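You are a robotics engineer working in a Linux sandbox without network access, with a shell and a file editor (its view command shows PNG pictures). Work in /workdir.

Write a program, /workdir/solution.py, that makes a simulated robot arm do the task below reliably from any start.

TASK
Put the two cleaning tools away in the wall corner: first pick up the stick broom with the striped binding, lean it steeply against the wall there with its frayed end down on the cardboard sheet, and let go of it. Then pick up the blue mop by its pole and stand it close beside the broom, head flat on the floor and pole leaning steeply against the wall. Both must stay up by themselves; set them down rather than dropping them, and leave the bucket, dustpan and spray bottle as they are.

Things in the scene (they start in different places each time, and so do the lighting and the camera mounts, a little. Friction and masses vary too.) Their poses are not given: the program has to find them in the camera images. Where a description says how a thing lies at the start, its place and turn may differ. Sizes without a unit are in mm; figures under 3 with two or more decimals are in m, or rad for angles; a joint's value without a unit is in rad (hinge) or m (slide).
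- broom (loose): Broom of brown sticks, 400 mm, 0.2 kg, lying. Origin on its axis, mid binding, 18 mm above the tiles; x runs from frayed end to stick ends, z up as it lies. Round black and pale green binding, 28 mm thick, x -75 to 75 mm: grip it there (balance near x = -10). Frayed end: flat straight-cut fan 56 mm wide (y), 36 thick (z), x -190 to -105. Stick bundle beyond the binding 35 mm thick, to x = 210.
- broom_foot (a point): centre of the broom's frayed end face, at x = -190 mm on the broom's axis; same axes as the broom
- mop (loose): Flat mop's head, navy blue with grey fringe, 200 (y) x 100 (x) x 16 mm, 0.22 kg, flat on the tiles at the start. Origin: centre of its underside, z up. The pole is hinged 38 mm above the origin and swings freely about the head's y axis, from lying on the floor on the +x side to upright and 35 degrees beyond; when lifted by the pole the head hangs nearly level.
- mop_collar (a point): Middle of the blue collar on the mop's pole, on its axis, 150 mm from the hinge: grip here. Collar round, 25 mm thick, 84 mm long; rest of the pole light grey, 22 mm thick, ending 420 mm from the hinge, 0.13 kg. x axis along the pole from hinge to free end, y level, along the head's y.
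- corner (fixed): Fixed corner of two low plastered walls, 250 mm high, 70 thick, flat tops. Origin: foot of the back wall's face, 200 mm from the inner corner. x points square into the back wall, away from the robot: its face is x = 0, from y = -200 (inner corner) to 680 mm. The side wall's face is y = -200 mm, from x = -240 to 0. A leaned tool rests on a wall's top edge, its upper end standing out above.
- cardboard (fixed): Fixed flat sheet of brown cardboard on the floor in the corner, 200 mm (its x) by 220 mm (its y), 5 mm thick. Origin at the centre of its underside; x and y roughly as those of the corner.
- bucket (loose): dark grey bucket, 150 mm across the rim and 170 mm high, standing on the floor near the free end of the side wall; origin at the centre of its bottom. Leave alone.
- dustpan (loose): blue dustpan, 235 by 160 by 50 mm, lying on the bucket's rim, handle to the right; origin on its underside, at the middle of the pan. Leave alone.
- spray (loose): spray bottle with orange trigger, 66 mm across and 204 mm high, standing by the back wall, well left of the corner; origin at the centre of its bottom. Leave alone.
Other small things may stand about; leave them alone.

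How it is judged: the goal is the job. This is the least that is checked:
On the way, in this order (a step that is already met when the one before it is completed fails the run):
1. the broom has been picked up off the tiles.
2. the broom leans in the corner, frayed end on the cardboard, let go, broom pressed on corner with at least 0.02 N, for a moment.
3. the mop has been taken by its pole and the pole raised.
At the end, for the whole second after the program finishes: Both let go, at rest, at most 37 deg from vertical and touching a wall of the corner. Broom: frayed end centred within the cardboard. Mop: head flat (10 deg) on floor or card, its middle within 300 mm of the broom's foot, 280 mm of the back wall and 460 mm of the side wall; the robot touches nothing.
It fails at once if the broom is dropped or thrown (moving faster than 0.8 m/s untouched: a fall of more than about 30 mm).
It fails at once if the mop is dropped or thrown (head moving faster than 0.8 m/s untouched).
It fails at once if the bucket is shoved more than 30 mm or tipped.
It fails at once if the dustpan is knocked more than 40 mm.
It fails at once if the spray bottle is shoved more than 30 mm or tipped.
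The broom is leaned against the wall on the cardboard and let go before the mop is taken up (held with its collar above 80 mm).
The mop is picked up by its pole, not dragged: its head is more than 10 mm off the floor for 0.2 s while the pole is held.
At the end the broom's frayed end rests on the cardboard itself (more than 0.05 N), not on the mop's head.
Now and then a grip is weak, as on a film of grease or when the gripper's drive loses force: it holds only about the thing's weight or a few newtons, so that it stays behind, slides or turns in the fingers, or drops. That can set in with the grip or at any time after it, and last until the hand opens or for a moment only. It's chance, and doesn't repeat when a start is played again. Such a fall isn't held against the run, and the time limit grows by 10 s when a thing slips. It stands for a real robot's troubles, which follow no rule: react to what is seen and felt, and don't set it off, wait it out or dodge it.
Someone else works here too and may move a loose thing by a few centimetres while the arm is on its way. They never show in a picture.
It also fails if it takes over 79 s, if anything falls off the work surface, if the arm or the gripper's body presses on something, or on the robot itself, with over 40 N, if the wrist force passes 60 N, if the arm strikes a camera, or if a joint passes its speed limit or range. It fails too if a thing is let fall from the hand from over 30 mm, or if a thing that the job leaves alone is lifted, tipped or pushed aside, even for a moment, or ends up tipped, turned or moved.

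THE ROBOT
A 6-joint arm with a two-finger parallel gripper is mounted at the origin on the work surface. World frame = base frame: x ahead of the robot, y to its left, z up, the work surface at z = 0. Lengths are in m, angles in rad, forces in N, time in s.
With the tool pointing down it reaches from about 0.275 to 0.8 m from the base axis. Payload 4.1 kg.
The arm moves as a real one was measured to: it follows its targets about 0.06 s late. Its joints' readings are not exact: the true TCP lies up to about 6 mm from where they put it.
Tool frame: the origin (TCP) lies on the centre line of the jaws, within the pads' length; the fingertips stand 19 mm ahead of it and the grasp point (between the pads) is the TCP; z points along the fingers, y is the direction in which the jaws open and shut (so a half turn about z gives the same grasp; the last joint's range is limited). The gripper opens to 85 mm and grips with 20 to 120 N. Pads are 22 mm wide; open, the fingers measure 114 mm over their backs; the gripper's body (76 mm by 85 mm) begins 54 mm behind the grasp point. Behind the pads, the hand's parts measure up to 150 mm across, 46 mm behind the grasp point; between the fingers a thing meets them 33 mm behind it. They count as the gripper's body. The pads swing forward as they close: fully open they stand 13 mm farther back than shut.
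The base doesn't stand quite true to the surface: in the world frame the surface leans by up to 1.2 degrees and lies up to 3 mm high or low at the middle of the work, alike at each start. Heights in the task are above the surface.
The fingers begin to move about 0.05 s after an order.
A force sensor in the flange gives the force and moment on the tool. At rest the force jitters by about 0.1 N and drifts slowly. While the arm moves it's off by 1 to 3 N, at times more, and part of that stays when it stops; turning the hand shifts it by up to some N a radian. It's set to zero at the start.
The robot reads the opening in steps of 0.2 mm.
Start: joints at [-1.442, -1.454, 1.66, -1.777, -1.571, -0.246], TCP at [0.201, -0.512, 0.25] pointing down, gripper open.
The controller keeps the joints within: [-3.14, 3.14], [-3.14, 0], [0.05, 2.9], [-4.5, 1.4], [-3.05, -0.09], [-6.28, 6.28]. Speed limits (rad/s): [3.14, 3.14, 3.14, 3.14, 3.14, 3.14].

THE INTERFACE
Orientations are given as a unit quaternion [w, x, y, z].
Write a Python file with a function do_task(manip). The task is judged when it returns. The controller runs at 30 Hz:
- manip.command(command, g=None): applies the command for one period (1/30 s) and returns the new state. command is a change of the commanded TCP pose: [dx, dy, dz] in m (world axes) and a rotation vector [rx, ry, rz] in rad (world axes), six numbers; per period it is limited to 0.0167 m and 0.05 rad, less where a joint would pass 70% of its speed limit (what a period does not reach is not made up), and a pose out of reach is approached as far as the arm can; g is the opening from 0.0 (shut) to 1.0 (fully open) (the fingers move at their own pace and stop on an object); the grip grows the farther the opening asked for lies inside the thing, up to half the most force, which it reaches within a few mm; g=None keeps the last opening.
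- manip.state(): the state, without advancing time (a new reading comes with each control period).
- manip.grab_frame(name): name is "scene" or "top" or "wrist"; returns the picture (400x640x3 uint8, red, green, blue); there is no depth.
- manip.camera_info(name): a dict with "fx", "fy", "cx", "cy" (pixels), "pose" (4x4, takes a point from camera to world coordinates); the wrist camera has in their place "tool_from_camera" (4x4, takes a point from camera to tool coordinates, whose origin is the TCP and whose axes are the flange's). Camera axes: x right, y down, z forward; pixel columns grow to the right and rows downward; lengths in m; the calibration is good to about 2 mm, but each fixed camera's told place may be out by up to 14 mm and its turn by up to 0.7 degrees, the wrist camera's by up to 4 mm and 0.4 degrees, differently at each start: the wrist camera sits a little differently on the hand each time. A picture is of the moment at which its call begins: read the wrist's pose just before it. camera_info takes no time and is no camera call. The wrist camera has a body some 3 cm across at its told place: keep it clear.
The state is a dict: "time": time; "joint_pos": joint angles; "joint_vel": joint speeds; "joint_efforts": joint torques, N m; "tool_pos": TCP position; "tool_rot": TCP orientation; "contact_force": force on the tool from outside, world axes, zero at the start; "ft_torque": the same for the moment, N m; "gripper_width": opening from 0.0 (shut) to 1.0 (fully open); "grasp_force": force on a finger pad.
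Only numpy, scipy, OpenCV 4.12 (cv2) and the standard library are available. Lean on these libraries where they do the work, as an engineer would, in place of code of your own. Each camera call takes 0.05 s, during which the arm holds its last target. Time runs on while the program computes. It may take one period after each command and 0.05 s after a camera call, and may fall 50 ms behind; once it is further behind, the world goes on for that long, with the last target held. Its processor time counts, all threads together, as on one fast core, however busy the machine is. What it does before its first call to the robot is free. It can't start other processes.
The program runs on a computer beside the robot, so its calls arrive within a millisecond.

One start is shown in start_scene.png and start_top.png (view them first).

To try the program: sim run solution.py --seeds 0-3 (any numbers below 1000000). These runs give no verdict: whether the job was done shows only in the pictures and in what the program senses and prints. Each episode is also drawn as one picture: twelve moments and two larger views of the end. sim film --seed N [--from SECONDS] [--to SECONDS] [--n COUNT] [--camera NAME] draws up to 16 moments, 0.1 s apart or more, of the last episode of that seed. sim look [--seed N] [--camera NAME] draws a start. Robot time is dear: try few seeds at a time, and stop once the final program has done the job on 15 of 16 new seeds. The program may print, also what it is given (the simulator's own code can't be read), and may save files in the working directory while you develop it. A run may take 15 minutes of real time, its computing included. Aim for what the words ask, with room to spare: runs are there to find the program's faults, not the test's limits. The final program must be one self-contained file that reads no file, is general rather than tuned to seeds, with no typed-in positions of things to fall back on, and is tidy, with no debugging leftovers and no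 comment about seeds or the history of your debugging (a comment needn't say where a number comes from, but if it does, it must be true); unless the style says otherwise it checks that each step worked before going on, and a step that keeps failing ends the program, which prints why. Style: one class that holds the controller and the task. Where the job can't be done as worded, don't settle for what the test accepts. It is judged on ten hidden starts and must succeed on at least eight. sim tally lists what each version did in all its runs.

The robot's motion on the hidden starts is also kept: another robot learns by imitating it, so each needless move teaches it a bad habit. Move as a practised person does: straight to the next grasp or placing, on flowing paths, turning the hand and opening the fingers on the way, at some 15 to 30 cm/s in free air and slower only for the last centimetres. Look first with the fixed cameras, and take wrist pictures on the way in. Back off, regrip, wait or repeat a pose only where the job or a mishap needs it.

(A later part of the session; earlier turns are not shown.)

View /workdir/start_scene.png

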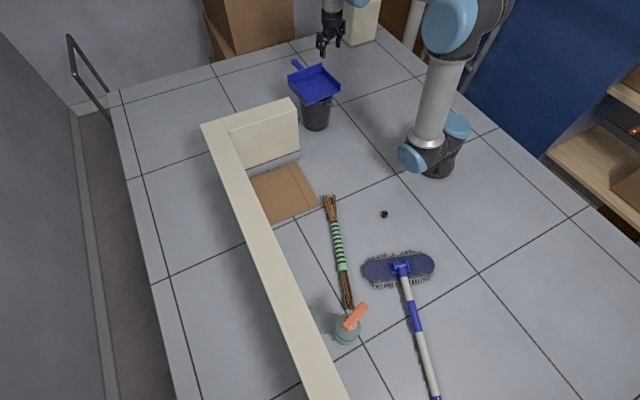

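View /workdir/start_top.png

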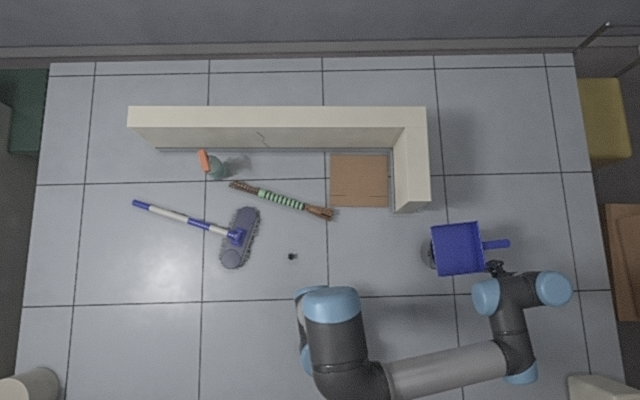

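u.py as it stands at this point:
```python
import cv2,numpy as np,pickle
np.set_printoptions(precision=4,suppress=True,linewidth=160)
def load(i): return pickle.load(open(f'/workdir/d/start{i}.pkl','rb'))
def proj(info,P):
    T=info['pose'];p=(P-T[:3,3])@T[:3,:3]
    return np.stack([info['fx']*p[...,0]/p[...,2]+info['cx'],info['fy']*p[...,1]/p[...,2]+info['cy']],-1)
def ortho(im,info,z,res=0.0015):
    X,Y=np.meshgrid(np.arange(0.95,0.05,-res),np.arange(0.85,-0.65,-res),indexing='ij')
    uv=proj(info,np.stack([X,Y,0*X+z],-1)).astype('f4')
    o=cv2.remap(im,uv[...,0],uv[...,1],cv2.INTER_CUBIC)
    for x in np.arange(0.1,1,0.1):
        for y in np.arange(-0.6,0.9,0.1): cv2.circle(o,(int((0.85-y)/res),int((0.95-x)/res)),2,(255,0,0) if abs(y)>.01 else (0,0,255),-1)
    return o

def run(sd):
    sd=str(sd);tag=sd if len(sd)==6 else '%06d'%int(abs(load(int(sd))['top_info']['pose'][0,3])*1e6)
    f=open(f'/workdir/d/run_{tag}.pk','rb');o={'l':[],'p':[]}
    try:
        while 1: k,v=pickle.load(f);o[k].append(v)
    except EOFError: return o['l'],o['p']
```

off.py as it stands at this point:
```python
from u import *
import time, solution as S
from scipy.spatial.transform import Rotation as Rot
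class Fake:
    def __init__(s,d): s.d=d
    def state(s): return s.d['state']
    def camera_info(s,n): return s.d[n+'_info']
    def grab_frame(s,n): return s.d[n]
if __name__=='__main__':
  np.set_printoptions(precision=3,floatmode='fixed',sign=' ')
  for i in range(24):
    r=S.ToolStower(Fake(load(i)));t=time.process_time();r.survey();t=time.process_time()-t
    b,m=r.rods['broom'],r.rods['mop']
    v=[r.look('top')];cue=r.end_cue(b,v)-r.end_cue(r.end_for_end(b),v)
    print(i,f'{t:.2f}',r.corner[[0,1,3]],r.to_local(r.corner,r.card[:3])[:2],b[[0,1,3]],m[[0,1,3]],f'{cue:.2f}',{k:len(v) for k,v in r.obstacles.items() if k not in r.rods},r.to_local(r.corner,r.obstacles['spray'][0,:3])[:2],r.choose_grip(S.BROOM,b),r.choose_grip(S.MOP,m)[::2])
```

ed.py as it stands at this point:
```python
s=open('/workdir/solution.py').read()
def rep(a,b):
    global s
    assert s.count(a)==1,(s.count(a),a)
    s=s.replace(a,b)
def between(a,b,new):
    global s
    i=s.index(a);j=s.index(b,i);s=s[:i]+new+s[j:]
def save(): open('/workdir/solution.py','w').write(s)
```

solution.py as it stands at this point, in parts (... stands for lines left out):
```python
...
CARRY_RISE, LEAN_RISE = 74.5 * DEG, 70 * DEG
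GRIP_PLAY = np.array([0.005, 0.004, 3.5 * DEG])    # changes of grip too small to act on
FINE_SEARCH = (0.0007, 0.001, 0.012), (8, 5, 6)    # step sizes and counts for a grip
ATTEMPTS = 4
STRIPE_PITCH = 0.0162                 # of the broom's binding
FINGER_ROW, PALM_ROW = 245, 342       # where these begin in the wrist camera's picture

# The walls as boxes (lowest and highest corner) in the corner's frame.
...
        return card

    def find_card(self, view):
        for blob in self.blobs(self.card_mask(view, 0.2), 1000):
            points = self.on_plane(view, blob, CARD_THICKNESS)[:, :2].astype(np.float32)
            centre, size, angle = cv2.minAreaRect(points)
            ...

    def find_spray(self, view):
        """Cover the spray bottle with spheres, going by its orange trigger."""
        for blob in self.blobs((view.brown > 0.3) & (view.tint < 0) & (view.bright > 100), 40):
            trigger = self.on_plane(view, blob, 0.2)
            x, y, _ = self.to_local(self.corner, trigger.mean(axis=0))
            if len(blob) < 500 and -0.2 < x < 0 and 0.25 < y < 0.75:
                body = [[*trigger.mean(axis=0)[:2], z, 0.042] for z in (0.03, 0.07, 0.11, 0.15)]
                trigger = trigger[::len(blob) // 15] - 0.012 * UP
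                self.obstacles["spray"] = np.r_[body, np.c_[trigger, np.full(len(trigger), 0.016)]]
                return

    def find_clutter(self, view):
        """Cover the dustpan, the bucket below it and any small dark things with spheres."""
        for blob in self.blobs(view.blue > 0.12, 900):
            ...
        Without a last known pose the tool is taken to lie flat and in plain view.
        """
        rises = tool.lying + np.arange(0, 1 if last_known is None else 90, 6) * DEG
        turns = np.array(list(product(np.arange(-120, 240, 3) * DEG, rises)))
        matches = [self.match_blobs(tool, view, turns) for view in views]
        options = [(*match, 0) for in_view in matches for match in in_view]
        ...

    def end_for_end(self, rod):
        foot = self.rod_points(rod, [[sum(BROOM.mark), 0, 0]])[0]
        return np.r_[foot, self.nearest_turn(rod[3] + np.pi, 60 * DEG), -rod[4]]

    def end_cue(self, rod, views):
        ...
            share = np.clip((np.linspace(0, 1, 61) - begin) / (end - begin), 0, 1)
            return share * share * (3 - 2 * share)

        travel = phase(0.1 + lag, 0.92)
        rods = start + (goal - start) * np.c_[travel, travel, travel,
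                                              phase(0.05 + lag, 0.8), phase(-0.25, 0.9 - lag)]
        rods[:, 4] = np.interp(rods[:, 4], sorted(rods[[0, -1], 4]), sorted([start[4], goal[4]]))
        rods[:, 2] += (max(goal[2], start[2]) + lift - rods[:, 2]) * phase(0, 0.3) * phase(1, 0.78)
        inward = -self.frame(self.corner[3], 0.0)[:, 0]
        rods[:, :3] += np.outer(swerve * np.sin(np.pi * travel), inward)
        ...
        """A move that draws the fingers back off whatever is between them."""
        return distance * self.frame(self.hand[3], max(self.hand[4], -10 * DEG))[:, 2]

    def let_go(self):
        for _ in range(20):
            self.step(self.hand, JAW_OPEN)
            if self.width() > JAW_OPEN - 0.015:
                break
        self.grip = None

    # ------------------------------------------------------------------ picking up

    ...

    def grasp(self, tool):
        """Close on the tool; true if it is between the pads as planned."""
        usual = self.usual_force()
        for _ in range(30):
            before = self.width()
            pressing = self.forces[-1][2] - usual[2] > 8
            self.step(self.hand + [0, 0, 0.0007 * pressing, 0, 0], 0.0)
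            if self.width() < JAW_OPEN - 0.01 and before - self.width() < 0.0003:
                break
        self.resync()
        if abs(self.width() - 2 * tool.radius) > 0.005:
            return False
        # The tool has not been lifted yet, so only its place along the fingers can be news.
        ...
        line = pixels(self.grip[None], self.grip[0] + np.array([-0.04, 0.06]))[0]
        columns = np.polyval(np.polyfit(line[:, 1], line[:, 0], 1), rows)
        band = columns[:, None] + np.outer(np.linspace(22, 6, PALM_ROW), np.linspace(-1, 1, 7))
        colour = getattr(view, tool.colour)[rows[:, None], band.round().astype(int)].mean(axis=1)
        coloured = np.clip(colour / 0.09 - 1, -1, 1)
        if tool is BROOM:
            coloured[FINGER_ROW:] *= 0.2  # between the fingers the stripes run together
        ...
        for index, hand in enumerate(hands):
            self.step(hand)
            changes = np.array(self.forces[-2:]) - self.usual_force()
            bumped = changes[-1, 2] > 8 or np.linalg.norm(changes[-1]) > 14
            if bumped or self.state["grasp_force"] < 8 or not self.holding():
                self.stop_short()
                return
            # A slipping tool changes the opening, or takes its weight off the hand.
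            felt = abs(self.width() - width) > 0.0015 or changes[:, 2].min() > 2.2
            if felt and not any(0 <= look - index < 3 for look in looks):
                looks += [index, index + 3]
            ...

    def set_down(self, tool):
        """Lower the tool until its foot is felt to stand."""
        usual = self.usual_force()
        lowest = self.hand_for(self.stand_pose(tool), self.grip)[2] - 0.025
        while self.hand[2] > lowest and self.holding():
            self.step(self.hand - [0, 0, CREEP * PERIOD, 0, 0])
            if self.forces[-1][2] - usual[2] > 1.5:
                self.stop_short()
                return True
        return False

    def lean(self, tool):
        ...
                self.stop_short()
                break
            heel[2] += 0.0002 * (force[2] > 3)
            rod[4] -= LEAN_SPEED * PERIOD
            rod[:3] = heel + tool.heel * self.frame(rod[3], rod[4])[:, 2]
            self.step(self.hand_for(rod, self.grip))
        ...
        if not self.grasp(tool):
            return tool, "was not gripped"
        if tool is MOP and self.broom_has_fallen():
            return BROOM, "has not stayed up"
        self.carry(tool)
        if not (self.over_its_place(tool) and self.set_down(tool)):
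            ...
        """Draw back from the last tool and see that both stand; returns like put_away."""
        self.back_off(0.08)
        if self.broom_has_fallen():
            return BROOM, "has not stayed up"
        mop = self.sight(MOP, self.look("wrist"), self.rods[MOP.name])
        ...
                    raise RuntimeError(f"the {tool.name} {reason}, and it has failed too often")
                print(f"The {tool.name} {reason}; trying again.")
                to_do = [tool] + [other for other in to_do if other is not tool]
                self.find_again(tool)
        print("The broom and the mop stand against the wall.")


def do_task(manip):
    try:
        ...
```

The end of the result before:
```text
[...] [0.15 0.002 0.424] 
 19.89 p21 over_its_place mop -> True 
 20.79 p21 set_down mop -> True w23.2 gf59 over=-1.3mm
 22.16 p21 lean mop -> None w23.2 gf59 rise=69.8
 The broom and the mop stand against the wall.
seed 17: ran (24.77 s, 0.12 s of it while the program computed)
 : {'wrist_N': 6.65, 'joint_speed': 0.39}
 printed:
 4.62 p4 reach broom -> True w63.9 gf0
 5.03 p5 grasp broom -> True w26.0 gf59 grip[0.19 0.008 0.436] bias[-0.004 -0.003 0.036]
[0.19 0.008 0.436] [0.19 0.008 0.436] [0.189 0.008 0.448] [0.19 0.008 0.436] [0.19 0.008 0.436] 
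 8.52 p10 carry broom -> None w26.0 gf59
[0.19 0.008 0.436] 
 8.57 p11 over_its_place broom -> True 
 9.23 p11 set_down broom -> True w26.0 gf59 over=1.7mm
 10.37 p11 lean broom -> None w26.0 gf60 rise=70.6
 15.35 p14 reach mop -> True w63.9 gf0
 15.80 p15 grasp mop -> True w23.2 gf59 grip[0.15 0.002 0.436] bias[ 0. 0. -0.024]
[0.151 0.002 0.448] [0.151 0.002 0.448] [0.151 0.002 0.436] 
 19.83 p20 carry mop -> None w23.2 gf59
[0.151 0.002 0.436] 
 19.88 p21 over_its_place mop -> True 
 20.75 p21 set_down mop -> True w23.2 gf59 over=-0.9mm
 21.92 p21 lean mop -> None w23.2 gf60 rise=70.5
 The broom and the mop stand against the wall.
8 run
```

```bash
cd /workdir; cat > ends.py <<'E'
import sys,glob,os,cv2,numpy as np
im=[]
for s in sys.argv[1:]:
    f=max(glob.glob(f'pics/film_*_{s}.png'),key=os.path.getmtime);p=cv2.imread(f)
    i=np.hstack([p[450:675,900:1200].repeat(2,0).repeat(2,1)[40:340,100:420],p[725:1025,760:1120]]);cv2.putText(i,s,(5,25),0,.9,(0,0,255),2);im.append(i)
while len(im)%3: im.append(im[0]*0)
cv2.imwrite('m.png',np.vstack([np.hstack(im[i:i+3]) for i in range(0,len(im),3)]))
E
python3 ends.py 10 11 12 13 14 15 16 17 6; cat > spd.py <<'E'
from u import *
import sys
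img=np.full((300*len(sys.argv[1:]),1700,3),255,'u1')
for n,sd in enumerate(sys.argv[1:]):
    log,_=run(sd);t=np.array([l[2]['time'] for l in log]);P=np.array([l[2]['tool_pos'] for l in log]);v=np.linalg.norm(np.diff(P,axis=0),axis=1)/np.diff(t)
    for y in (0,.1,.2,.3): cv2.line(img,(0,int(300*n+290-y*800)),(1700,int(300*n+290-y*800)),(200,200,200))
    for d,c in ((v,(0,0,255)),(P[1:,2],(255,0,0))): cv2.polylines(img,[np.c_[t[1:]*68,300*n+290-d*800].astype('i4')],False,c)
cv2.imwrite('m2.png',img)
E
python3 spd.py 10 13 16; python3 - <<'E'
from off import *
o=[]
for i in range(24):
    r=S.ToolStower(Fake(load(i)));r.survey();v=r.look('top');q=lambda m,P:r.sample(m,r.project(v,P))
    W=r.to_world(r.corner,[[0,y,z] for y in np.linspace(-.15,.2,8) for z in (.03,.1,.2)]);C=r.to_world(r.card,[[x,y,0] for x in (-.07,0,.07) for y in (-.07,0,.07)]);T=r.obstacles['spray'][4:,:3]+[0,0,.012]
    o.append([q(v.brown,W).max(),q(v.brown,C).min(),np.median(q(v.brown,T)),np.median(q(v.tint,T)),np.median(q(v.bright,T)),np.median(q(v.blue,r.obstacles['dustpan'][2:,:3]))])
o=np.array(o);print(o.min(0),o.max(0))
for sd in map(str,(1,2,3,4,5,6,10,11,12,13,14,15,16,17)):
    log,_=run(sd);F=np.array([l[2]['contact_force'] for l in log])[:,2];w=np.array([l[2]['gripper_width']*85 for l in log]);v=np.array([np.linalg.norm(l[0][:3]) for l in log])
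    print(round(max(min(F[i-1:i+1])-np.median(F[i-4:i-1]) for i in range(8,len(F)) if w[i-8]<30 and w[i]<30 and min(v[i-2:i+1])>.0007),1),end=' ')
E
```

View /workdir/m.png

View /workdir/m2.png

```text
[  0.0784   0.2996   0.3526  -0.0894 144.5      0.3191] [  0.1473   0.4269   0.5551  -0.0456 186.       0.6406]
3.4 3.3 1.6 4.1 2.3 3.0 2.2 2.0 1.6 4.5 4.4 2.1 2.7 3.3
```

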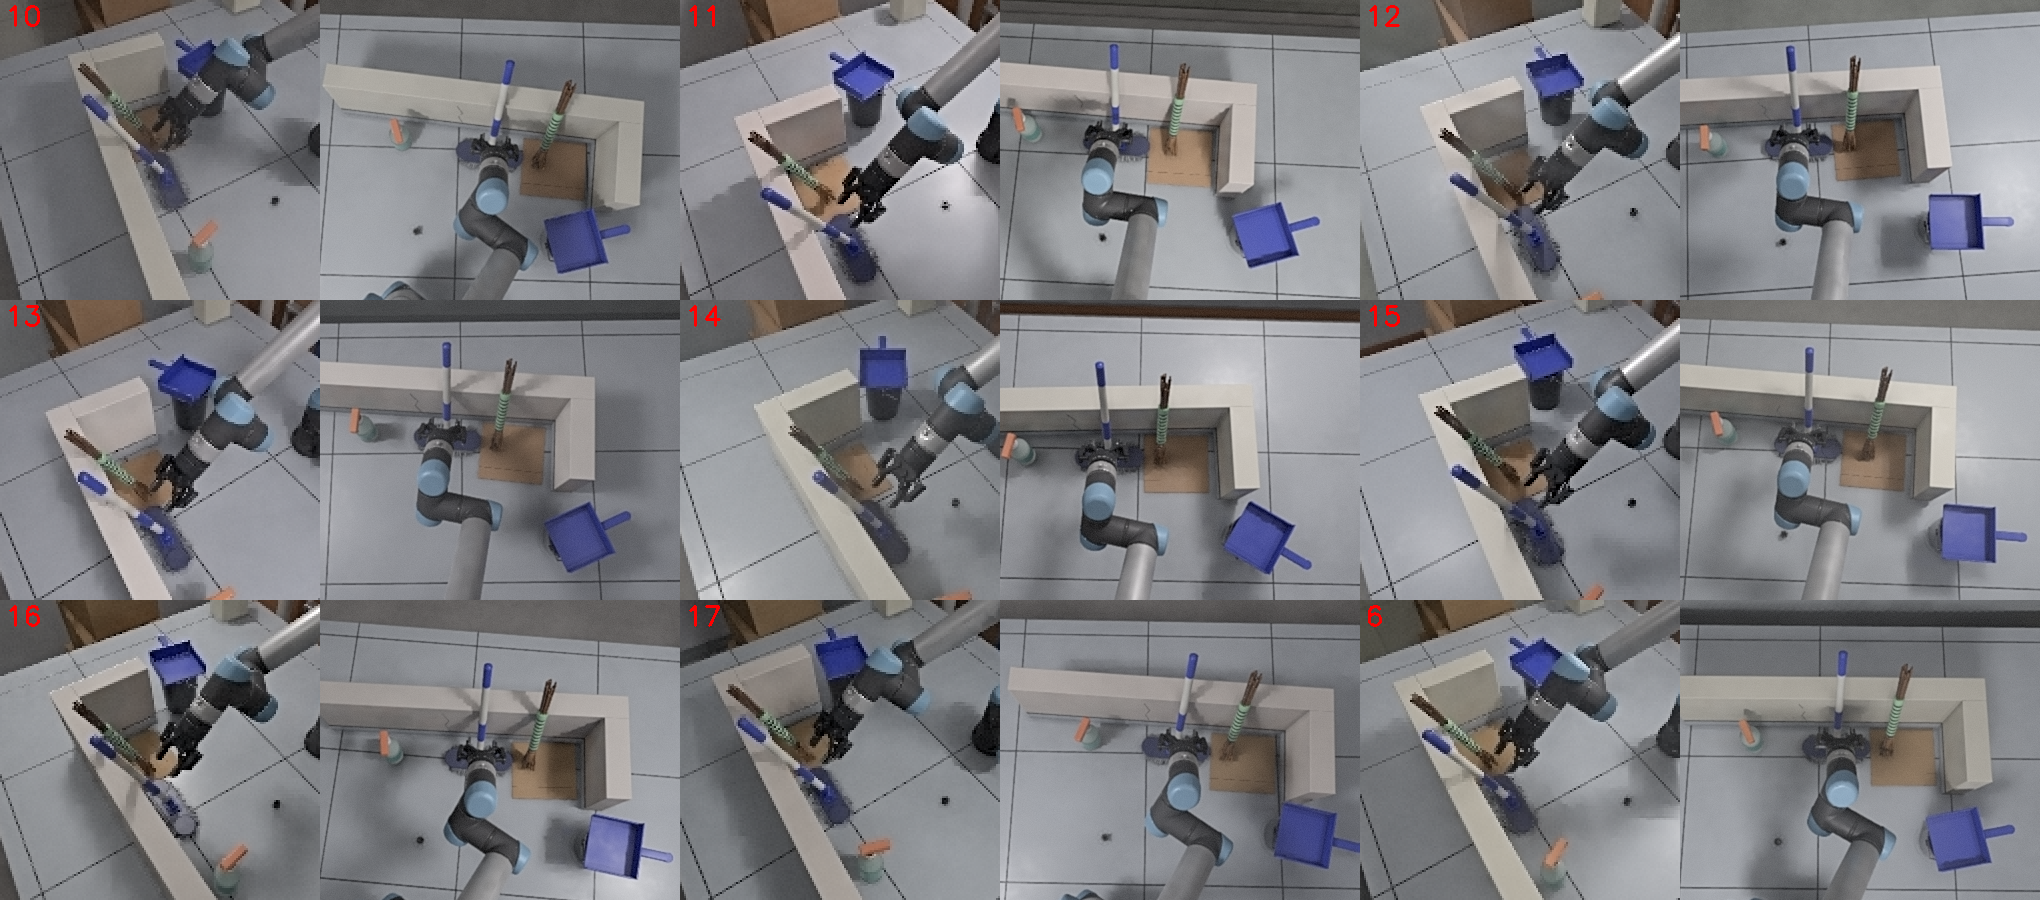

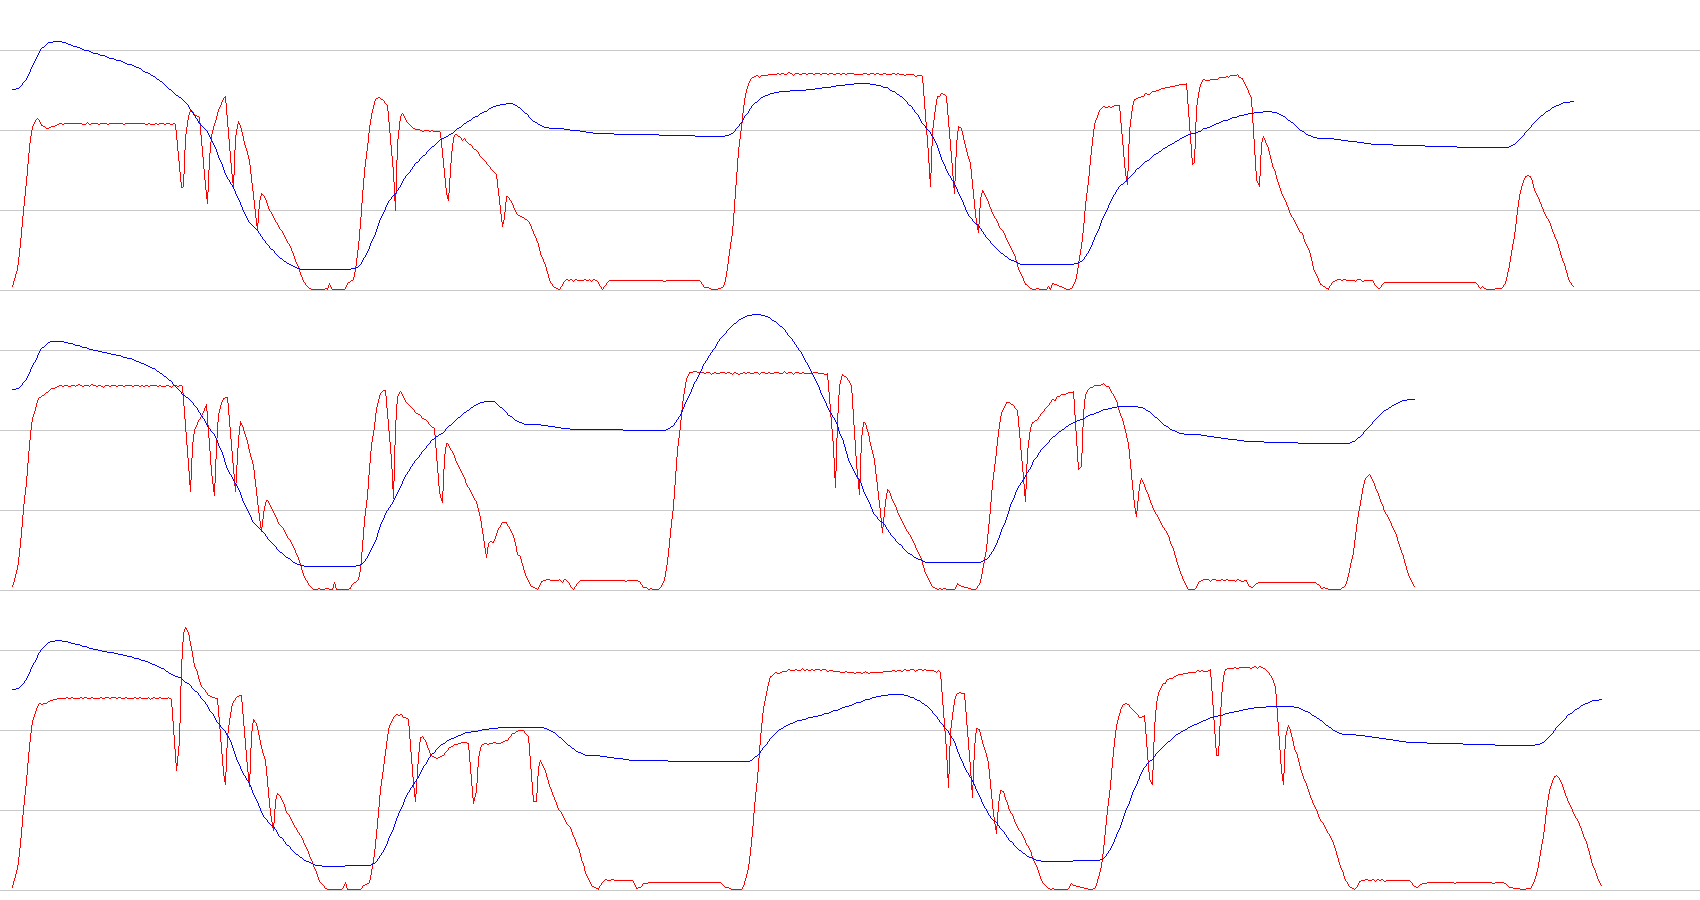

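```bash
cd /workdir; python3 - <<'E'
from ed import *
rep('''            bumped = changes[-1, 2] > 8 or np.linalg.norm(changes[-1]) > 14
''','''            lifted = index > 12           # until then the floor's push is still fading
            bumped = changes[-1, 2] > 8 or (lifted and np.linalg.norm(changes[-1]) > 14)
''')
rep("or changes[:, 2].min() > 2.2","or (lifted and changes[:, 2].min() > 2.2)")
rep("rod[4] -= LEAN_SPEED * PERIOD","rod[4] -= (LEAN_SPEED + 4 * max(rod[4] - LEAN_RISE - 3 * DEG, 0)) * PERIOD")
rep('''        for blob in self.blobs((view.brown > 0.3) & (view.tint < 0) & (view.bright > 100), 40):''','''        for blob in self.blobs((view.brown > 0.25) & (view.tint < -0.02) & (view.bright > 90), 40):''')
rep('''np.full(len(trigger), 0.016)]]
                return
''','''np.full(len(trigger), 0.016)]]
                return
        raise RuntimeError("the spray bottle is not to be seen")
''')
rep("self.card_mask(view, 0.2)","self.card_mask(view, 0.22)")
rep("np.arange(-120, 240, 3)","np.arange(-150, 210, 3)");rep("np.pi, 60 * DEG)","np.pi, 30 * DEG)")
rep('''        travel = phase(0.1 + lag, 0.92)
''','''        travel, rear = phase(0.1 + lag, 0.92), phase(-0.25, 0.9 - lag)
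        rear = (rear - rear[0]) / (1 - rear[0])
''')
between("        rods = start + (goal","        rods[:, 2] +=",'''        rods = start + (goal - start) * np.c_[travel, travel, travel, phase(0.05 + lag, 0.8), rear]
''')
rep("        colour = getattr(view, tool.colour)[rows[:, None], band.round().astype(int)].mean(axis=1)\n","        band = np.clip(band.round().astype(int), 0, view.bright.shape[1] - 1)\n        colour = getattr(view, tool.colour)[rows[:, None], band].mean(axis=1)\n")
rep('''        usual = self.usual_force()
        for _ in range(30):
            before = self.width()
            pressing = self.forces[-1][2] - usual[2] > 8
            self.step(self.hand + [0, 0, 0.0007 * pressing, 0, 0], 0.0)
            if self.width() < JAW_OPEN - 0.01 and before - self.width() < 0.0003:
                break
        self.resync()
''','''        self.close()
        if self.holding() and self.state["grasp_force"] < WEAK_GRIP:
            self.let_go()
            self.close()
        self.resync()
''')
rep('self.state["grasp_force"] < 8 or','self.state["grasp_force"] < WEAK_GRIP or')
rep("ATTEMPTS = 4\n","WEAK_GRIP = 8                         # newtons on a pad\nATTEMPTS = 4\n")
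rep('''    def let_go(self):
        for _ in range(20):
            self.step(self.hand, JAW_OPEN)
            if self.width() > JAW_OPEN - 0.015:
                break
        self.grip = None
''','''    def close(self):
        """Shut the jaws, giving way upwards if the fingertips meet the floor as they swing out."""
        usual, start = self.usual_force(), self.width()
        for _ in range(30):
            before = self.width()
            pressing = self.forces[-1][2] - usual[2] > 8
            self.step(self.hand + [0, 0, 0.0007 * pressing, 0, 0], 0.0)
            if self.width() < start - 0.01 and before - self.width() < 0.0003:
                break

    def let_go(self):
        for _ in range(20):
            self.step(self.hand, JAW_OPEN)
            if self.width() > JAW_OPEN - 0.015:
                break
''')
import ed
ed.s=ed.s.replace('"has not stayed up"','NOT_STANDING')
rep("ATTEMPTS = 4\n",'ATTEMPTS = 4\nNOT_STANDING = "is not seen to stand"\n')
rep('''                self.find_again(tool)
''','''                self.find_again(tool)
                if reason == NOT_STANDING and self.stands(tool, self.rods[tool.name]):
                    to_do.remove(tool)
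''')
save()
E
cat solution.py
```

```text
"""Lean a broom and a mop against the wall in the corner.

Both tools are treated as rods. A rod's pose is (x, y, z, heading, rise): where its foot is (the
broom's frayed end, the mop's hinge), the bearing of its axis and the axis' angle above level.
The jaw axis is always kept level, so the hand's pose is (x, y, z, heading, pitch), where pitch 0
points straight down. A grip is (along, depth, tilt): the TCP's place along the rod and above its
axis, and how far the hand leans towards the rod's upper end.
"""
from itertools import product
from types import SimpleNamespace

import cv2
import numpy as np
from scipy.interpolate import BSpline
from scipy.ndimage import map_coordinates, uniform_filter1d
from scipy.optimize import least_squares
from scipy.signal import find_peaks
from scipy.spatial.distance import cdist
from scipy.spatial.transform import Rotation

DEG = np.pi / 180
PERIOD = 1 / 30
UP = np.array([0.0, 0.0, 1.0])

SPEED, TURN_SPEED = 0.28, 1.15        # in free air
CREEP, LEAN_SPEED = 0.012, 3.5 * DEG   # while feeling for the floor and for the wall
JAW_SPAN, JAW_OPEN = 0.085, 0.064
MARGIN = 0.035                        # wanted between the hand or its load and other things
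CARRY_HEIGHT, HOVER = 0.045, 0.009
CARRY_RISE, LEAN_RISE = 74.5 * DEG, 70 * DEG
GRIP_PLAY = np.array([0.005, 0.004, 3.5 * DEG])    # changes of grip too small to act on
FINE_SEARCH = (0.0007, 0.001, 0.012), (8, 5, 6)    # step sizes and counts for a grip
WEAK_GRIP = 8                         # newtons on a pad
ATTEMPTS = 4
NOT_STANDING = "is not seen to stand"
STRIPE_PITCH = 0.0162                 # of the broom's binding
FINGER_ROW, PALM_ROW = 245, 342       # where these begin in the wrist camera's picture

# The walls as boxes (lowest and highest corner) in the corner's frame.
WALL_HEIGHT = 0.25
WALLS = np.array([[[0.0, -0.27, -1.0], [0.07, 0.68, WALL_HEIGHT]],
                  [[-0.24, -0.27, -1.0], [0.0, -0.20, WALL_HEIGHT]]])
CARD_HALF, CARD_THICKNESS = np.array([0.10, 0.11]), 0.005

# Spheres (x, y, z, radius) that cover fingers, body, wrist and camera, in the tool frame.
HAND = np.array([[0, 0.04, 0, 0.016], [0, -0.04, 0, 0.016],
                 [0, 0.05, -0.046, 0.026], [0, -0.05, -0.046, 0.026],
                 [0, 0, -0.09, 0.046], [0, 0, -0.13, 0.044], [0, 0, -0.17, 0.044],
                 [0, 0, -0.21, 0.046], [0, 0, -0.26, 0.055], [0.079, -0.01, -0.124, 0.028]])
# The wrist's links: TCP to the fifth axis, on to the fourth, and sideways to the forearm.
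WRIST_LINKS, WRIST_RADIUS = (0.254, 0.100, 0.133), 0.05

# mark: the stretch of the rod that is coloured; level: how strongly, in a wrist picture;
# rest: the foot's height over the floor; heel: from the foot to the edge the tool tips about;
# pattern: (colour, from, to, sideways, weight) strips by which the fixed cameras know the tool.
BROOM = SimpleNamespace(
    name="broom", colour="green", match=0.8, faint=0.06, strong=0.11, mark=(0.113, 0.282), 
    bands=[0.113, *(0.2597 - np.arange(17, -1, -1) * STRIPE_PITCH / 2), 0.282], radius=0.014, length=0.40,
    rest=0.018, heel=0.018, lying=0.0, depth=0.008, grips=(0.19, 0.205, 0.17, 0.15), top_grip=0.235,
    pattern=[("green", 0.125, 0.28, 0, 1.0), ("green", 0.125, 0.28, 0.03, -0.5),
             ("green", 0.125, 0.28, -0.03, -0.5), ("brown", 0.01, 0.10, 0, 0.3),
             ("brown", 0.30, 0.39, 0, 0.3)])
MOP = SimpleNamespace(
    name="mop", colour="blue", match=1.22, faint=0.2, strong=0.36, mark=(0.108, 0.1935), 
    bands=[0.108, 0.1935], radius=0.0125, length=0.42,
    rest=0.038, heel=0.0, lying=-3.6 * DEG, depth=0.002, grips=(0.15, 0.135), top_grip=0.18,
    pattern=[("blue", 0.115, 0.185, 0, 0.7), ("blue", 0.35, 0.41, 0, 0.5),
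             ("blue", 0.0, 0.02, 0, 0.4), ("blue", 0.06, 0.09, 0, -0.6),
             ("blue", 0.21, 0.32, 0, -0.6), ("blue", 0.115, 0.185, 0.03, -0.4),
             ("blue", 0.115, 0.185, -0.03, -0.4)])


class ToolStower:
    """Finds the things, drives the arm and puts the two tools away."""

    def __init__(self, manip):
        self.manip = manip
        self.state = manip.state()
        self.sent_pos = np.array(self.state["tool_pos"])
        self.sent_rot = self.tool_rotation()
        x_axis = self.sent_rot.apply([1, 0, 0])
        self.hand = np.r_[self.sent_pos, np.arctan2(x_axis[1], x_axis[0]), 0.0]
        self.forces = [np.array(self.state["contact_force"])]
        self.corner = self.card = None    # (x, y, z, yaw); the cardboard's z is that of its top
        self.camera_shift = {}            # corrections to the fixed cameras' told places
        self.obstacles = {}               # name -> spheres
        self.rods = {}                    # tool name -> pose
        self.broom_offset = 0.0           # of the broom's place from the cardboard's middle
        self.grip = None                  # how the tool lies in the hand
        self.grip_bias = None             # what the wrist camera misreads of that

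    # ------------------------------------------------------------------ geometry

    @staticmethod
    def frame(heading, rise):
        """Matrices whose columns are a rod's axis, its level side direction and its normal."""
        ch, sh, cr, sr = np.cos(heading), np.sin(heading), np.cos(rise), np.sin(rise)
        rows = [ch * cr, -sh, -ch * sr, sh * cr, ch, -sh * sr, sr, 0 * sr, cr]
        return np.stack(rows, -1).reshape(np.shape(heading) + (3, 3))

    def rod_points(self, rods, local):
        """World positions of points given in the frame of one or many poses."""
        axes = self.frame(rods[..., 3], rods[..., 4])
        return rods[..., None, :3] + np.asarray(local) @ np.swapaxes(axes, -1, -2)

    def hand_for(self, rods, grip):
        tcp = self.rod_points(rods, [[grip[0], 0, grip[1]]])[..., 0, :]
        return np.concatenate([tcp, rods[..., 3:] - [0, grip[2]]], -1)

    def held_rod(self):
        rod = self.hand + [0, 0, 0, 0, self.grip[2]]
        rod[:3] = self.rod_points(rod, [[-self.grip[0], 0, -self.grip[1]]])[0]
        return rod

    def to_local(self, origin, points):
        return (points - origin[:3]) @ self.frame(origin[3], 0.0)

    def to_world(self, origin, points):
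        return origin[:3] + np.asarray(points) @ self.frame(origin[3], 0.0).T

    @staticmethod
    def nearest_turn(angle, reference, period=2 * np.pi):
        return reference + (angle - reference + period / 2) % period - period / 2

    # ------------------------------------------------------------------ pictures

    def look(self, name):
        """Take a picture and split it into colour maps that do not depend on the brightness."""
        info = self.manip.camera_info(name)
        if name == "wrist":
            self.state = self.manip.state()
            tool = np.eye(4)
            tool[:3, :3], tool[:3, 3] = self.tool_rotation().as_matrix(), self.state["tool_pos"]
            pose = tool @ info["tool_from_camera"]
        else:
            pose = np.array(info["pose"])
        picture = cv2.GaussianBlur(self.manip.grab_frame(name), (3, 3), 0.7)
        channels = cv2.split(picture)
        red, green, blue = (cv2.log(channel.astype(np.float32) + 8) for channel in channels)
        warm, tint = red - blue, green - (red + blue) / 2
        grey = np.abs(warm[::8, ::8]) < 0.15
        warm -= np.median(warm[::8, ::8][grey])
        tint -= np.median(tint[::8, ::8][grey])
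        return SimpleNamespace(
            name=name, origin=pose[:3, 3] + self.camera_shift.get(name, 0), axes=pose[:3, :3],
            focal=np.array([info["fx"], info["fy"]]), centre=np.array([info["cx"], info["cy"]]),
            picture=picture, bright=cv2.max(cv2.max(channels[0], channels[1]), channels[2]), tint=tint,
            brown=warm, green=tint - np.abs(warm) / 2, blue=-tint - warm / 2)

    @staticmethod
    def project(view, points):
        seen = (points - view.origin) @ view.axes
        return seen[..., :2] / np.maximum(seen[..., 2:], 1e-3) * view.focal + view.centre

    @staticmethod
    def rays(view, pixels):
        flat = (np.atleast_2d(pixels) - view.centre) / view.focal
        rays = np.c_[flat, np.ones(len(flat))] @ view.axes.T
        return rays / np.linalg.norm(rays, axis=1, keepdims=True)

    def on_plane(self, view, pixels, height):
        rays = self.rays(view, pixels)
        return view.origin + rays * ((height - view.origin[2]) / rays[:, 2])[:, None]

    @staticmethod
    def sample(image, pixels):
        return map_coordinates(image, [pixels[..., 1], pixels[..., 0]], order=1)

    @staticmethod
    def blobs(mask, least, close=(1, 1)):
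        """Pixel lists of a mask's parts, largest first, after closing its gaps."""
        kernel = np.ones(close, np.uint8)
        mask = cv2.morphologyEx(mask.astype(np.uint8), cv2.MORPH_CLOSE, kernel)
        _, labels, stats, _ = cv2.connectedComponentsWithStats(mask)
        found = []
        for label in 1 + np.argsort(-stats[1:, 4]):
            x, y, width, height, area = stats[label]
            if area < least:
                break
            found.append(np.argwhere(labels[y:y + height, x:x + width] == label)[:, ::-1] + [x, y])
        return found

    @staticmethod
    def card_mask(view, level):
        """The broad brown parts of a picture, which leaves out the broom's sticks."""
        return cv2.morphologyEx((view.brown > level).astype(np.uint8), cv2.MORPH_OPEN,
                                cv2.getStructuringElement(cv2.MORPH_ELLIPSE, (19, 19)))

    def card_outline(self, view, guess):
        """Rays (origin, direction) through the places where the cardboard borders on tiles."""
        inner = self.to_world(guess, [[x, y, 0] for x, y in product((-0.06, 0, 0.06), repeat=2)])
        level = self.sample(view.brown, self.project(view, inner)).max()
        mask = self.card_mask(view, np.clip(level / 2, 0.17, 0.3))
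        contours, _ = cv2.findContours(mask, cv2.RETR_EXTERNAL, cv2.CHAIN_APPROX_NONE)
        pixels = np.vstack([np.zeros((0, 2), int)] + [contour[::4, 0] for contour in contours])
        hidden = np.pad(((view.bright < 45) | (view.blue > 0.2))[1:-1, 1:-1], 1, constant_values=1)
        hidden = cv2.dilate(hidden.astype(np.uint8), np.ones((9, 9), np.uint8))
        pixels = pixels[hidden[pixels[:, 1], pixels[:, 0]] == 0]
        local = self.to_local(guess, self.on_plane(view, pixels, guess[2]))
        rays = self.rays(view, pixels)[np.all(np.abs(local[:, :2]) < CARD_HALF + 0.045, axis=1)]
        return np.c_[np.broadcast_to(view.origin, rays.shape), rays]

    def fit_card(self, outline, guess, spread):
        """The cardboard's pose that best explains the outline; spread is the guess's doubt."""
        def misfit(card, scale):
            reach = (card[2] - outline[:, 2]) / outline[:, 5]
            local = self.to_local(card, outline[:, :3] + outline[:, 3:] * reach[:, None])
            edge = (np.abs(local[:, :2]) - CARD_HALF).max(axis=1)
            return np.r_[np.arctan(edge / scale) * scale / 0.004, (card - guess) / spread]

        card = guess
        for scale in (0.02, 0.003):
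            card = least_squares(misfit, card, args=(scale,), method="lm", ftol=1e-4).x
        return card

    def find_card(self, view):
        for blob in self.blobs(self.card_mask(view, 0.22), 1000):
            points = self.on_plane(view, blob, CARD_THICKNESS)[:, :2].astype(np.float32)
            centre, size, angle = cv2.minAreaRect(points)
            if np.abs(np.sort(size) - 2 * CARD_HALF).max() < 0.06 and np.hypot(*centre) < 0.9:
                card = np.r_[centre, CARD_THICKNESS, self.nearest_turn(angle * DEG, 0, np.pi / 2)]
                return self.fit_card(self.card_outline(view, card), card, [0.05, 0.05, 1e-4, 0.1])
        raise RuntimeError("the cardboard is not to be seen")

    def find_corner(self, view):
        """Find the outer edges of the wall tops, searching outwards from the cardboard."""
        plaster = np.clip(view.brown + view.tint / 2, -0.02, 0.12)

        def contrast(yaw, edge, outward):
            origin = np.r_[self.card[:2], WALL_HEIGHT, yaw]
            inside, outside = (self.sample(plaster, self.project(view, self.to_world(origin, side)))
                               for side in (edge[:, :, None] - outward, edge[:, :, None] + outward))
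            return (inside - outside).mean(axis=(1, 2))

        offsets, band = np.arange(0.15, 0.29, 0.002), np.array([0.002, 0.005, 0.009])[:, None]
        back = np.array([[[x, y, 0] for y in np.linspace(-0.15, 0.65, 30)] for x in offsets])
        side = np.array([[[x, -y, 0] for x in np.linspace(-0.05, 0.15, 15)] for y in offsets])
        yaws = self.card[3] + np.arange(-7, 7, 0.4) * DEG
        scores = np.array([contrast(yaw, back, band * [1, 0, 0]) for yaw in yaws])
        best_yaw, best_back = np.unravel_index(scores.argmax(), scores.shape)
        side_scores = contrast(yaws[best_yaw], side, band * [0, -1, 0])
        if min(scores.max(), side_scores.max()) < 0.015:
            raise RuntimeError("the walls are not to be seen")
        outer = np.array([offsets[best_back], -offsets[side_scores.argmax()], 0])
        origin = np.r_[self.card[:2], 0, yaws[best_yaw]]
        return np.r_[self.to_world(origin, outer - [WALLS[0, 1, 0], WALLS[0, 0, 1], 0]), origin[3]]

    def find_spray(self, view):
        """Cover the spray bottle with spheres, going by its orange trigger."""
        for blob in self.blobs((view.brown > 0.25) & (view.tint < -0.02) & (view.bright > 90), 40):
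            trigger = self.on_plane(view, blob, 0.2)
            x, y, _ = self.to_local(self.corner, trigger.mean(axis=0))
            if len(blob) < 500 and -0.2 < x < 0 and 0.25 < y < 0.75:
                body = [[*trigger.mean(axis=0)[:2], z, 0.042] for z in (0.03, 0.07, 0.11, 0.15)]
                trigger = trigger[::len(blob) // 15] - 0.012 * UP
                self.obstacles["spray"] = np.r_[body, np.c_[trigger, np.full(len(trigger), 0.016)]]
                return
        raise RuntimeError("the spray bottle is not to be seen")

    def find_clutter(self, view):
        """Cover the dustpan, the bucket below it and any small dark things with spheres."""
        for blob in self.blobs(view.blue > 0.12, 900):
            pan = self.on_plane(view, blob[np.all(blob % 7 == 0, axis=1)], 0.2)
            x, y, _ = self.to_local(self.corner, pan.mean(axis=0))
            if np.hypot(x + 0.35, y + 0.25) < 0.35:
                bucket = [[*pan.mean(axis=0)[:2], z, 0.1] for z in (0.03, 0.11)]
                self.obstacles["dustpan"] = np.r_[bucket, np.c_[pan, np.full(len(pan), 0.025)]]
                break
        dark = (view.bright < 0.5 * np.median(view.bright)).astype(np.uint8)
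        dark = cv2.morphologyEx(dark, cv2.MORPH_OPEN, np.ones((3, 3), np.uint8))
        small = np.array([np.r_[self.on_plane(view, blob.mean(axis=0), 0.008)[0], 0.02]
                          for blob in self.blobs(dark, 12) if len(blob) < 200]).reshape(-1, 4)
        tools = np.vstack([self.obstacles[name] for name in self.rods])
        x, y, _ = self.to_local(self.corner, small[:, :3]).T
< truncated lines 275-727 >
...elf.choose_grip(tool, rod)
        normal = self.frame(rod[3], rod[4])[:, 2]
        path = self.plan_reach(tool, self.hand_for(rod, grip), normal,
                               self.way_back(0.08 if first_try else 0.01))
        path = self.pace(path, path)
        arc = self.travelled(path[:, :3])
        card_look = np.argmax(uniform_filter1d(self.card_in_view(path) * (arc < arc[-1] - 0.22), 9,
                                               output=float))
        looks, sighted = [0.19, 0.115, 0.055], False
        index, rate, shift, drift = 0.0, 1.0, np.zeros(5), np.zeros(5)
        while True:
            to_go = arc[-1] - arc[int(index)]
            if "top" not in self.camera_shift and index >= card_look and not sighted:
                self.register()
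                card_look += 8
            elif looks and to_go < looks[0]:
                looks.pop(0)
                guess = self.rods[tool.name].copy()
                guess[[2, 4]] = rod[[2, 4]]
                seen = self.sight(tool, self.look("wrist"), guess)
                if seen is not None:
                    moved = np.linalg.norm(self.hand_for(seen, grip)[:3]
                                           - self.hand_for(self.rods[tool.name], grip)[:3])
                    if moved > 0.015:
                        grip = self.choose_grip(tool, seen)
                    self.note(tool, seen)
                    sighted = len(looks) < 2
                if not looks and not sighted:
                    return False
            error = self.hand_for(self.rods[tool.name], grip) - path[-1] - shift
            off = max(np.linalg.norm(error[:3]), 0.05 * np.linalg.norm(error[3:]))
            if index == len(path) - 1 and off < 0.001:
                self.grip = grip
                return True
            drift += 0.5 * (np.clip(0.2 * error, -0.004 * np.r_[1, 1, 1, 4, 4],
                                    0.004 * np.r_[1, 1, 1, 4, 4]) - drift)
            shift += drift
            rate += 0.4 * (float(to_go > 0.07 or off < 0.01) - rate)
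            index = min(index + rate, len(path) - 1)
            self.step(np.array([np.interp(index, np.arange(len(path)), column)
                                for column in path.T]) + shift, JAW_OPEN)
            if to_go < 0.15 and np.linalg.norm(self.forces[-1] - self.usual_force()) > 10:
                self.step(self.hand + np.r_[0.012 * normal, 0, 0])
                return False

    def grasp(self, tool):
        """Close on the tool; true if it is between the pads as planned."""
        self.close()
        if self.holding() and self.state["grasp_force"] < WEAK_GRIP:
            self.let_go()
            self.close()
        self.resync()
        if abs(self.width() - 2 * tool.radius) > 0.005:
            return False
        # The tool has not been lifted yet, so only its place along the fingers can be news.
        match = self.grip_matcher(tool)
        slid, quality = match(self.grip, (0.001, 0, 0), (25, 0, 0))
        if abs(slid[0] - self.grip[0]) > 0.008:
            self.grip = slid
        self.grip_bias = match(self.grip, *FINE_SEARCH)[0] - self.grip
        return quality > 0.5 and self.grip[0] < tool.top_grip

    def grip_matcher(self, tool):
        """Take a wrist picture; return a search for the grip that best explains its colours."""
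        view = self.look("wrist")
        tool_axes, tcp = self.tool_rotation().as_matrix(), self.state["tool_pos"]

        def pixels(grips, stations):
            along, depth, tilt = (grips[:, [column]] for column in range(3))
            ahead, deep = stations - along, depth - tool.radius
            x = ahead * np.cos(tilt) + deep * np.sin(tilt)
            z = deep * np.cos(tilt) - ahead * np.sin(tilt)
            return self.project(view, tcp + np.stack([x, 0 * x, z], -1) @ tool_axes.T)

        # The jaws keep the rod on one line of the picture, however it slides or turns.
        rows = np.arange(PALM_ROW)
        line = pixels(self.grip[None], self.grip[0] + np.array([-0.04, 0.06]))[0]
        columns = np.polyval(np.polyfit(line[:, 1], line[:, 0], 1), rows)
        band = columns[:, None] + np.outer(np.linspace(22, 6, PALM_ROW), np.linspace(-1, 1, 7))
        band = np.clip(band.round().astype(int), 0, view.bright.shape[1] - 1)
        colour = getattr(view, tool.colour)[rows[:, None], band].mean(axis=1)
        coloured = np.clip(colour / 0.09 - 1, -1, 1)
        if tool is BROOM:
            coloured[FINGER_ROW:] *= 0.2  # between the fingers the stripes run together
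        summed = np.r_[0, np.cumsum(coloured)]
        signs = np.resize([1, -1], len(tool.bands))

        def match(centre, steps, counts):
            ranges = (np.arange(-count, count + 1) * step for step, count in zip(steps, counts))
            grips = centre + np.stack(np.meshgrid(*ranges), -1).reshape(-1, 3)
            edges = pixels(grips, np.array(tool.bands))[..., 1] + 0.5
            scores = np.interp(edges, np.arange(len(summed)), summed) @ signs
            scores *= grips[:, 2] < 48 * DEG    # any further, the rod would be in the gripper's body
            scores -= np.linalg.norm((grips - self.grip) / [0.03, 0.004, 0.15], axis=1)
            return grips[scores.argmax()], scores.max() / max(np.maximum(coloured, 0).sum(), 20)

        return match

    def seen_grip(self, tool):
        """How the tool lies in the hand now, or None if that cannot be made out."""
        if not self.holding():
            return None
        match = self.grip_matcher(tool)
        # A rod slides towards its foot, if at all, so the coarse search looks mostly that way.
        rough, _ = match(self.grip + [0.05, 0.004, 0.1], (0.0025, 0.004, 0.05), (24, 3, 8))
        grip, quality = max((match(centre, *FINE_SEARCH) for centre in (rough, self.grip)),
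                            key=lambda found: found[1])
        return grip - self.grip_bias if quality > 0.5 else None

    # ------------------------------------------------------------------ carrying and setting down

    def holding(self):
        return self.width() > 0.012

    def carry(self, tool):
        """Raise the tool and bring its foot just over its place, but stop if it slips."""
        rods = self.plan_carry(tool)
        hands = self.hand_for(self.pace(rods, self.hand_for(rods, self.grip)), self.grip)
        looks = list((np.array([0.22, 0.47, 0.72]) * len(hands)).astype(int))
        width = self.width()
        for index, hand in enumerate(hands):
            self.step(hand)
            changes = np.array(self.forces[-2:]) - self.usual_force()
            lifted = index > 12           # until then the floor's push is still fading
            bumped = changes[-1, 2] > 8 or (lifted and np.linalg.norm(changes[-1]) > 14)
            if bumped or self.state["grasp_force"] < WEAK_GRIP or not self.holding():
                self.stop_short()
                return
            # A slipping tool changes the opening, or takes its weight off the hand.
            felt = abs(self.width() - width) > 0.0015 or (lifted and changes[:, 2].min() > 2.2)
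            if felt and not any(0 <= look - index < 3 for look in looks):
                looks += [index, index + 3]
            if index in looks:
                width, seen = self.width(), self.seen_grip(tool)
                if seen is None or np.any(np.abs(seen - self.grip) > 2 * GRIP_PLAY):
                    self.stop_short()
                    return

    def over_its_place(self, tool):
        """Whether the held tool can be stood up from here; makes up for a small slip."""
        seen = self.seen_grip(tool)
        if seen is None:
            return False
        if np.any(np.abs(seen - self.grip) > GRIP_PLAY):
            self.grip = seen
        hover = self.stand_pose(tool) + [0, 0, HOVER, 0, 0]
        if seen[0] > tool.top_grip or np.linalg.norm((self.held_rod() - hover)[:2]) > 0.04:
            return False
        goal = self.hand_for(hover, self.grip)
        goal[2] = max(goal[2], self.hand[2])
        return np.linalg.norm(goal - self.hand) < 0.003 or self.move(goal, 0.05)

    def set_down(self, tool):
        """Lower the tool until its foot is felt to stand."""
        usual = self.usual_force()
        lowest = self.hand_for(self.stand_pose(tool), self.grip)[2] - 0.025
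        while self.hand[2] > lowest and self.holding():
            self.step(self.hand - [0, 0, CREEP * PERIOD, 0, 0])
            if self.forces[-1][2] - usual[2] > 1.5:
                self.stop_short()
                return True
        return False

    def lean(self, tool):
        """Tip the standing tool about its foot until it is felt to meet the wall."""
        rod = self.held_rod()
        heel = self.rod_points(rod, [[0, 0, -tool.heel]])[0]
        wall_normal = -self.frame(self.corner[3], 0.0)[:, 0]
        usual = self.usual_force()
        while rod[4] > LEAN_RISE - 5 * DEG and self.holding():
            force = self.forces[-1] - usual
            if force @ wall_normal > 2.0 and force[2] < force @ wall_normal:
                self.stop_short()
                break
            heel[2] += 0.0002 * (force[2] > 3)
            rod[4] -= (LEAN_SPEED + 4 * max(rod[4] - LEAN_RISE - 3 * DEG, 0)) * PERIOD
            rod[:3] = heel + tool.heel * self.frame(rod[3], rod[4])[:, 2]
            self.step(self.hand_for(rod, self.grip))
        self.note(tool, rod)

    def lay_down(self, tool):
        """Put a tool that has slipped in the fingers back on the floor."""
        seen = self.seen_grip(tool)
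        if seen is not None:
            self.grip = seen
        elif self.held_rod()[4] > 30 * DEG:
            # Its coloured stretch has left the picture, so it has slid down onto its foot.
            foot = self.held_rod()
            slide = (foot[2] - self.corner[2] - tool.rest + tool.heel) / np.sin(foot[4])
            self.grip[0] += max(slide, 0)
        hands = self.hand_for(self.plan_lay_down(tool), self.grip)
        hands[:, 2] = np.maximum(hands[:, 2], self.corner[2] + 0.03)
        usual, give = self.usual_force(), 0.0
        for hand in self.pace(hands, hands, 0.7 * SPEED, landing=True):
            if not self.holding():
                break
            # Yield upwards when the foot is pressed against the floor.
            excess = self.forces[-1][2] - usual[2] - 10
            give = max(give + np.clip(0.0002 * excess, -0.001, 0.004), 0)
            self.step(hand + [0, 0, give, 0, 0])
            if self.hand[2] < hands[-1, 2] + 0.025 and self.forces[-1][2] - self.usual_force()[2] > 5:
                self.stop_short()
                break

    # ------------------------------------------------------------------ the task

    def stands(self, tool, rod):
        """Whether a pose is that of a tool leaning in its place."""
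        off = self.rod_points(rod, [[0.2, 0, 0]]) - self.rod_points(self.stand_pose(tool), [[0.2, 0, 0]])
        on_card = np.all(np.abs(self.to_local(self.card, rod[:3])[:2]) < CARD_HALF)
        return rod[4] > 55 * DEG and np.linalg.norm(off) < 0.07 and (on_card or tool is MOP)

    def broom_has_fallen(self):
        rod = self.find_tool(BROOM, self.fixed_views(), self.rods[BROOM.name])
        return rod is not None and not self.stands(BROOM, rod)

    def back_off(self, distance):
        self.move(self.hand + np.r_[self.way_back(distance), 0, 0])

    def find_again(self, tool):
        """After a mishap, draw back and find where the tool has come to rest."""
        self.back_off(0.17)
        self.resync()
        view, last = self.look("wrist"), self.rods[tool.name]
        flat = np.r_[last[:2], self.corner[2] + tool.rest, last[3], tool.lying]
        rod = self.sight(tool, view, flat)
        if (rod is None or self.pattern_score(tool, view, rod[None])[0] < 0.75 * tool.match
                or abs(rod[2] - flat[2]) > 0.015):
            rod = self.find_tool(tool, self.fixed_views(), last)
        if rod is None:
            # The arm may be hiding it: swing to the other side of the floor and look again.
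            bearing = -0.7 if self.rods[tool.name][1] > 0 else 0.7
            aside = np.array([0.4 * np.cos(bearing), 0.4 * np.sin(bearing), 0.4, bearing, 0])
            path = self.plan_reach(tool, aside, 0.01 * UP, 0.1 * UP)
            for hand in self.pace(path, path):
                self.step(hand)
            rod = self.find_tool(tool, self.fixed_views(), self.rods[tool.name])
        if rod is None:
            raise RuntimeError(f"the {tool.name} cannot be found again")
        self.note(tool, rod)

    def put_away(self, tool, first_try):
        """One try at a tool, ending with the hand open; returns (tool, what is wrong) or None."""
        if not self.reach(tool, first_try):
            return tool, "is not where it was expected"
        if not self.grasp(tool):
            return tool, "was not gripped"
        if tool is MOP and self.broom_has_fallen():
            return BROOM, NOT_STANDING
        self.carry(tool)
        if not (self.over_its_place(tool) and self.set_down(tool)):
            if self.holding():
                self.lay_down(tool)
            self.note(tool, self.held_rod())
            return tool, "slipped"
        self.lean(tool)
        return None

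    def final_check(self):
        """Draw back from the last tool and see that both stand; returns like put_away."""
        self.back_off(0.08)
        if self.broom_has_fallen():
            return BROOM, NOT_STANDING
        mop = self.sight(MOP, self.look("wrist"), self.rods[MOP.name])
        if mop is None:
            mop = self.find_tool(MOP, self.fixed_views(), self.rods[MOP.name])
        if mop is None or not self.stands(MOP, mop):
            return MOP, NOT_STANDING
        return None

    def run(self):
        self.survey()
        to_do = [BROOM, MOP]
        mishaps = {BROOM.name: 0, MOP.name: 0}
        first_try = True
        while to_do:
            trouble = self.put_away(to_do[0], first_try)
            self.let_go()
            if trouble is None:
                to_do.pop(0)
                trouble = None if to_do else self.final_check()
            first_try = trouble is None
            if trouble is not None:
                tool, reason = trouble
                mishaps[tool.name] += 1
                if mishaps[tool.name] == ATTEMPTS:
                    self.back_off(0.1)
                    raise RuntimeError(f"the {tool.name} {reason}, and it has failed too often")
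                print(f"The {tool.name} {reason}; trying again.")
                to_do = [tool] + [other for other in to_do if other is not tool]
                self.find_again(tool)
                if reason == NOT_STANDING and self.stands(tool, self.rods[tool.name]):
                    to_do.remove(tool)
        print("The broom and the mop stand against the wall.")


def do_task(manip):
    try:
        ToolStower(manip).run()
    except RuntimeError as reason:
        print(f"Giving up: {reason}.")
```

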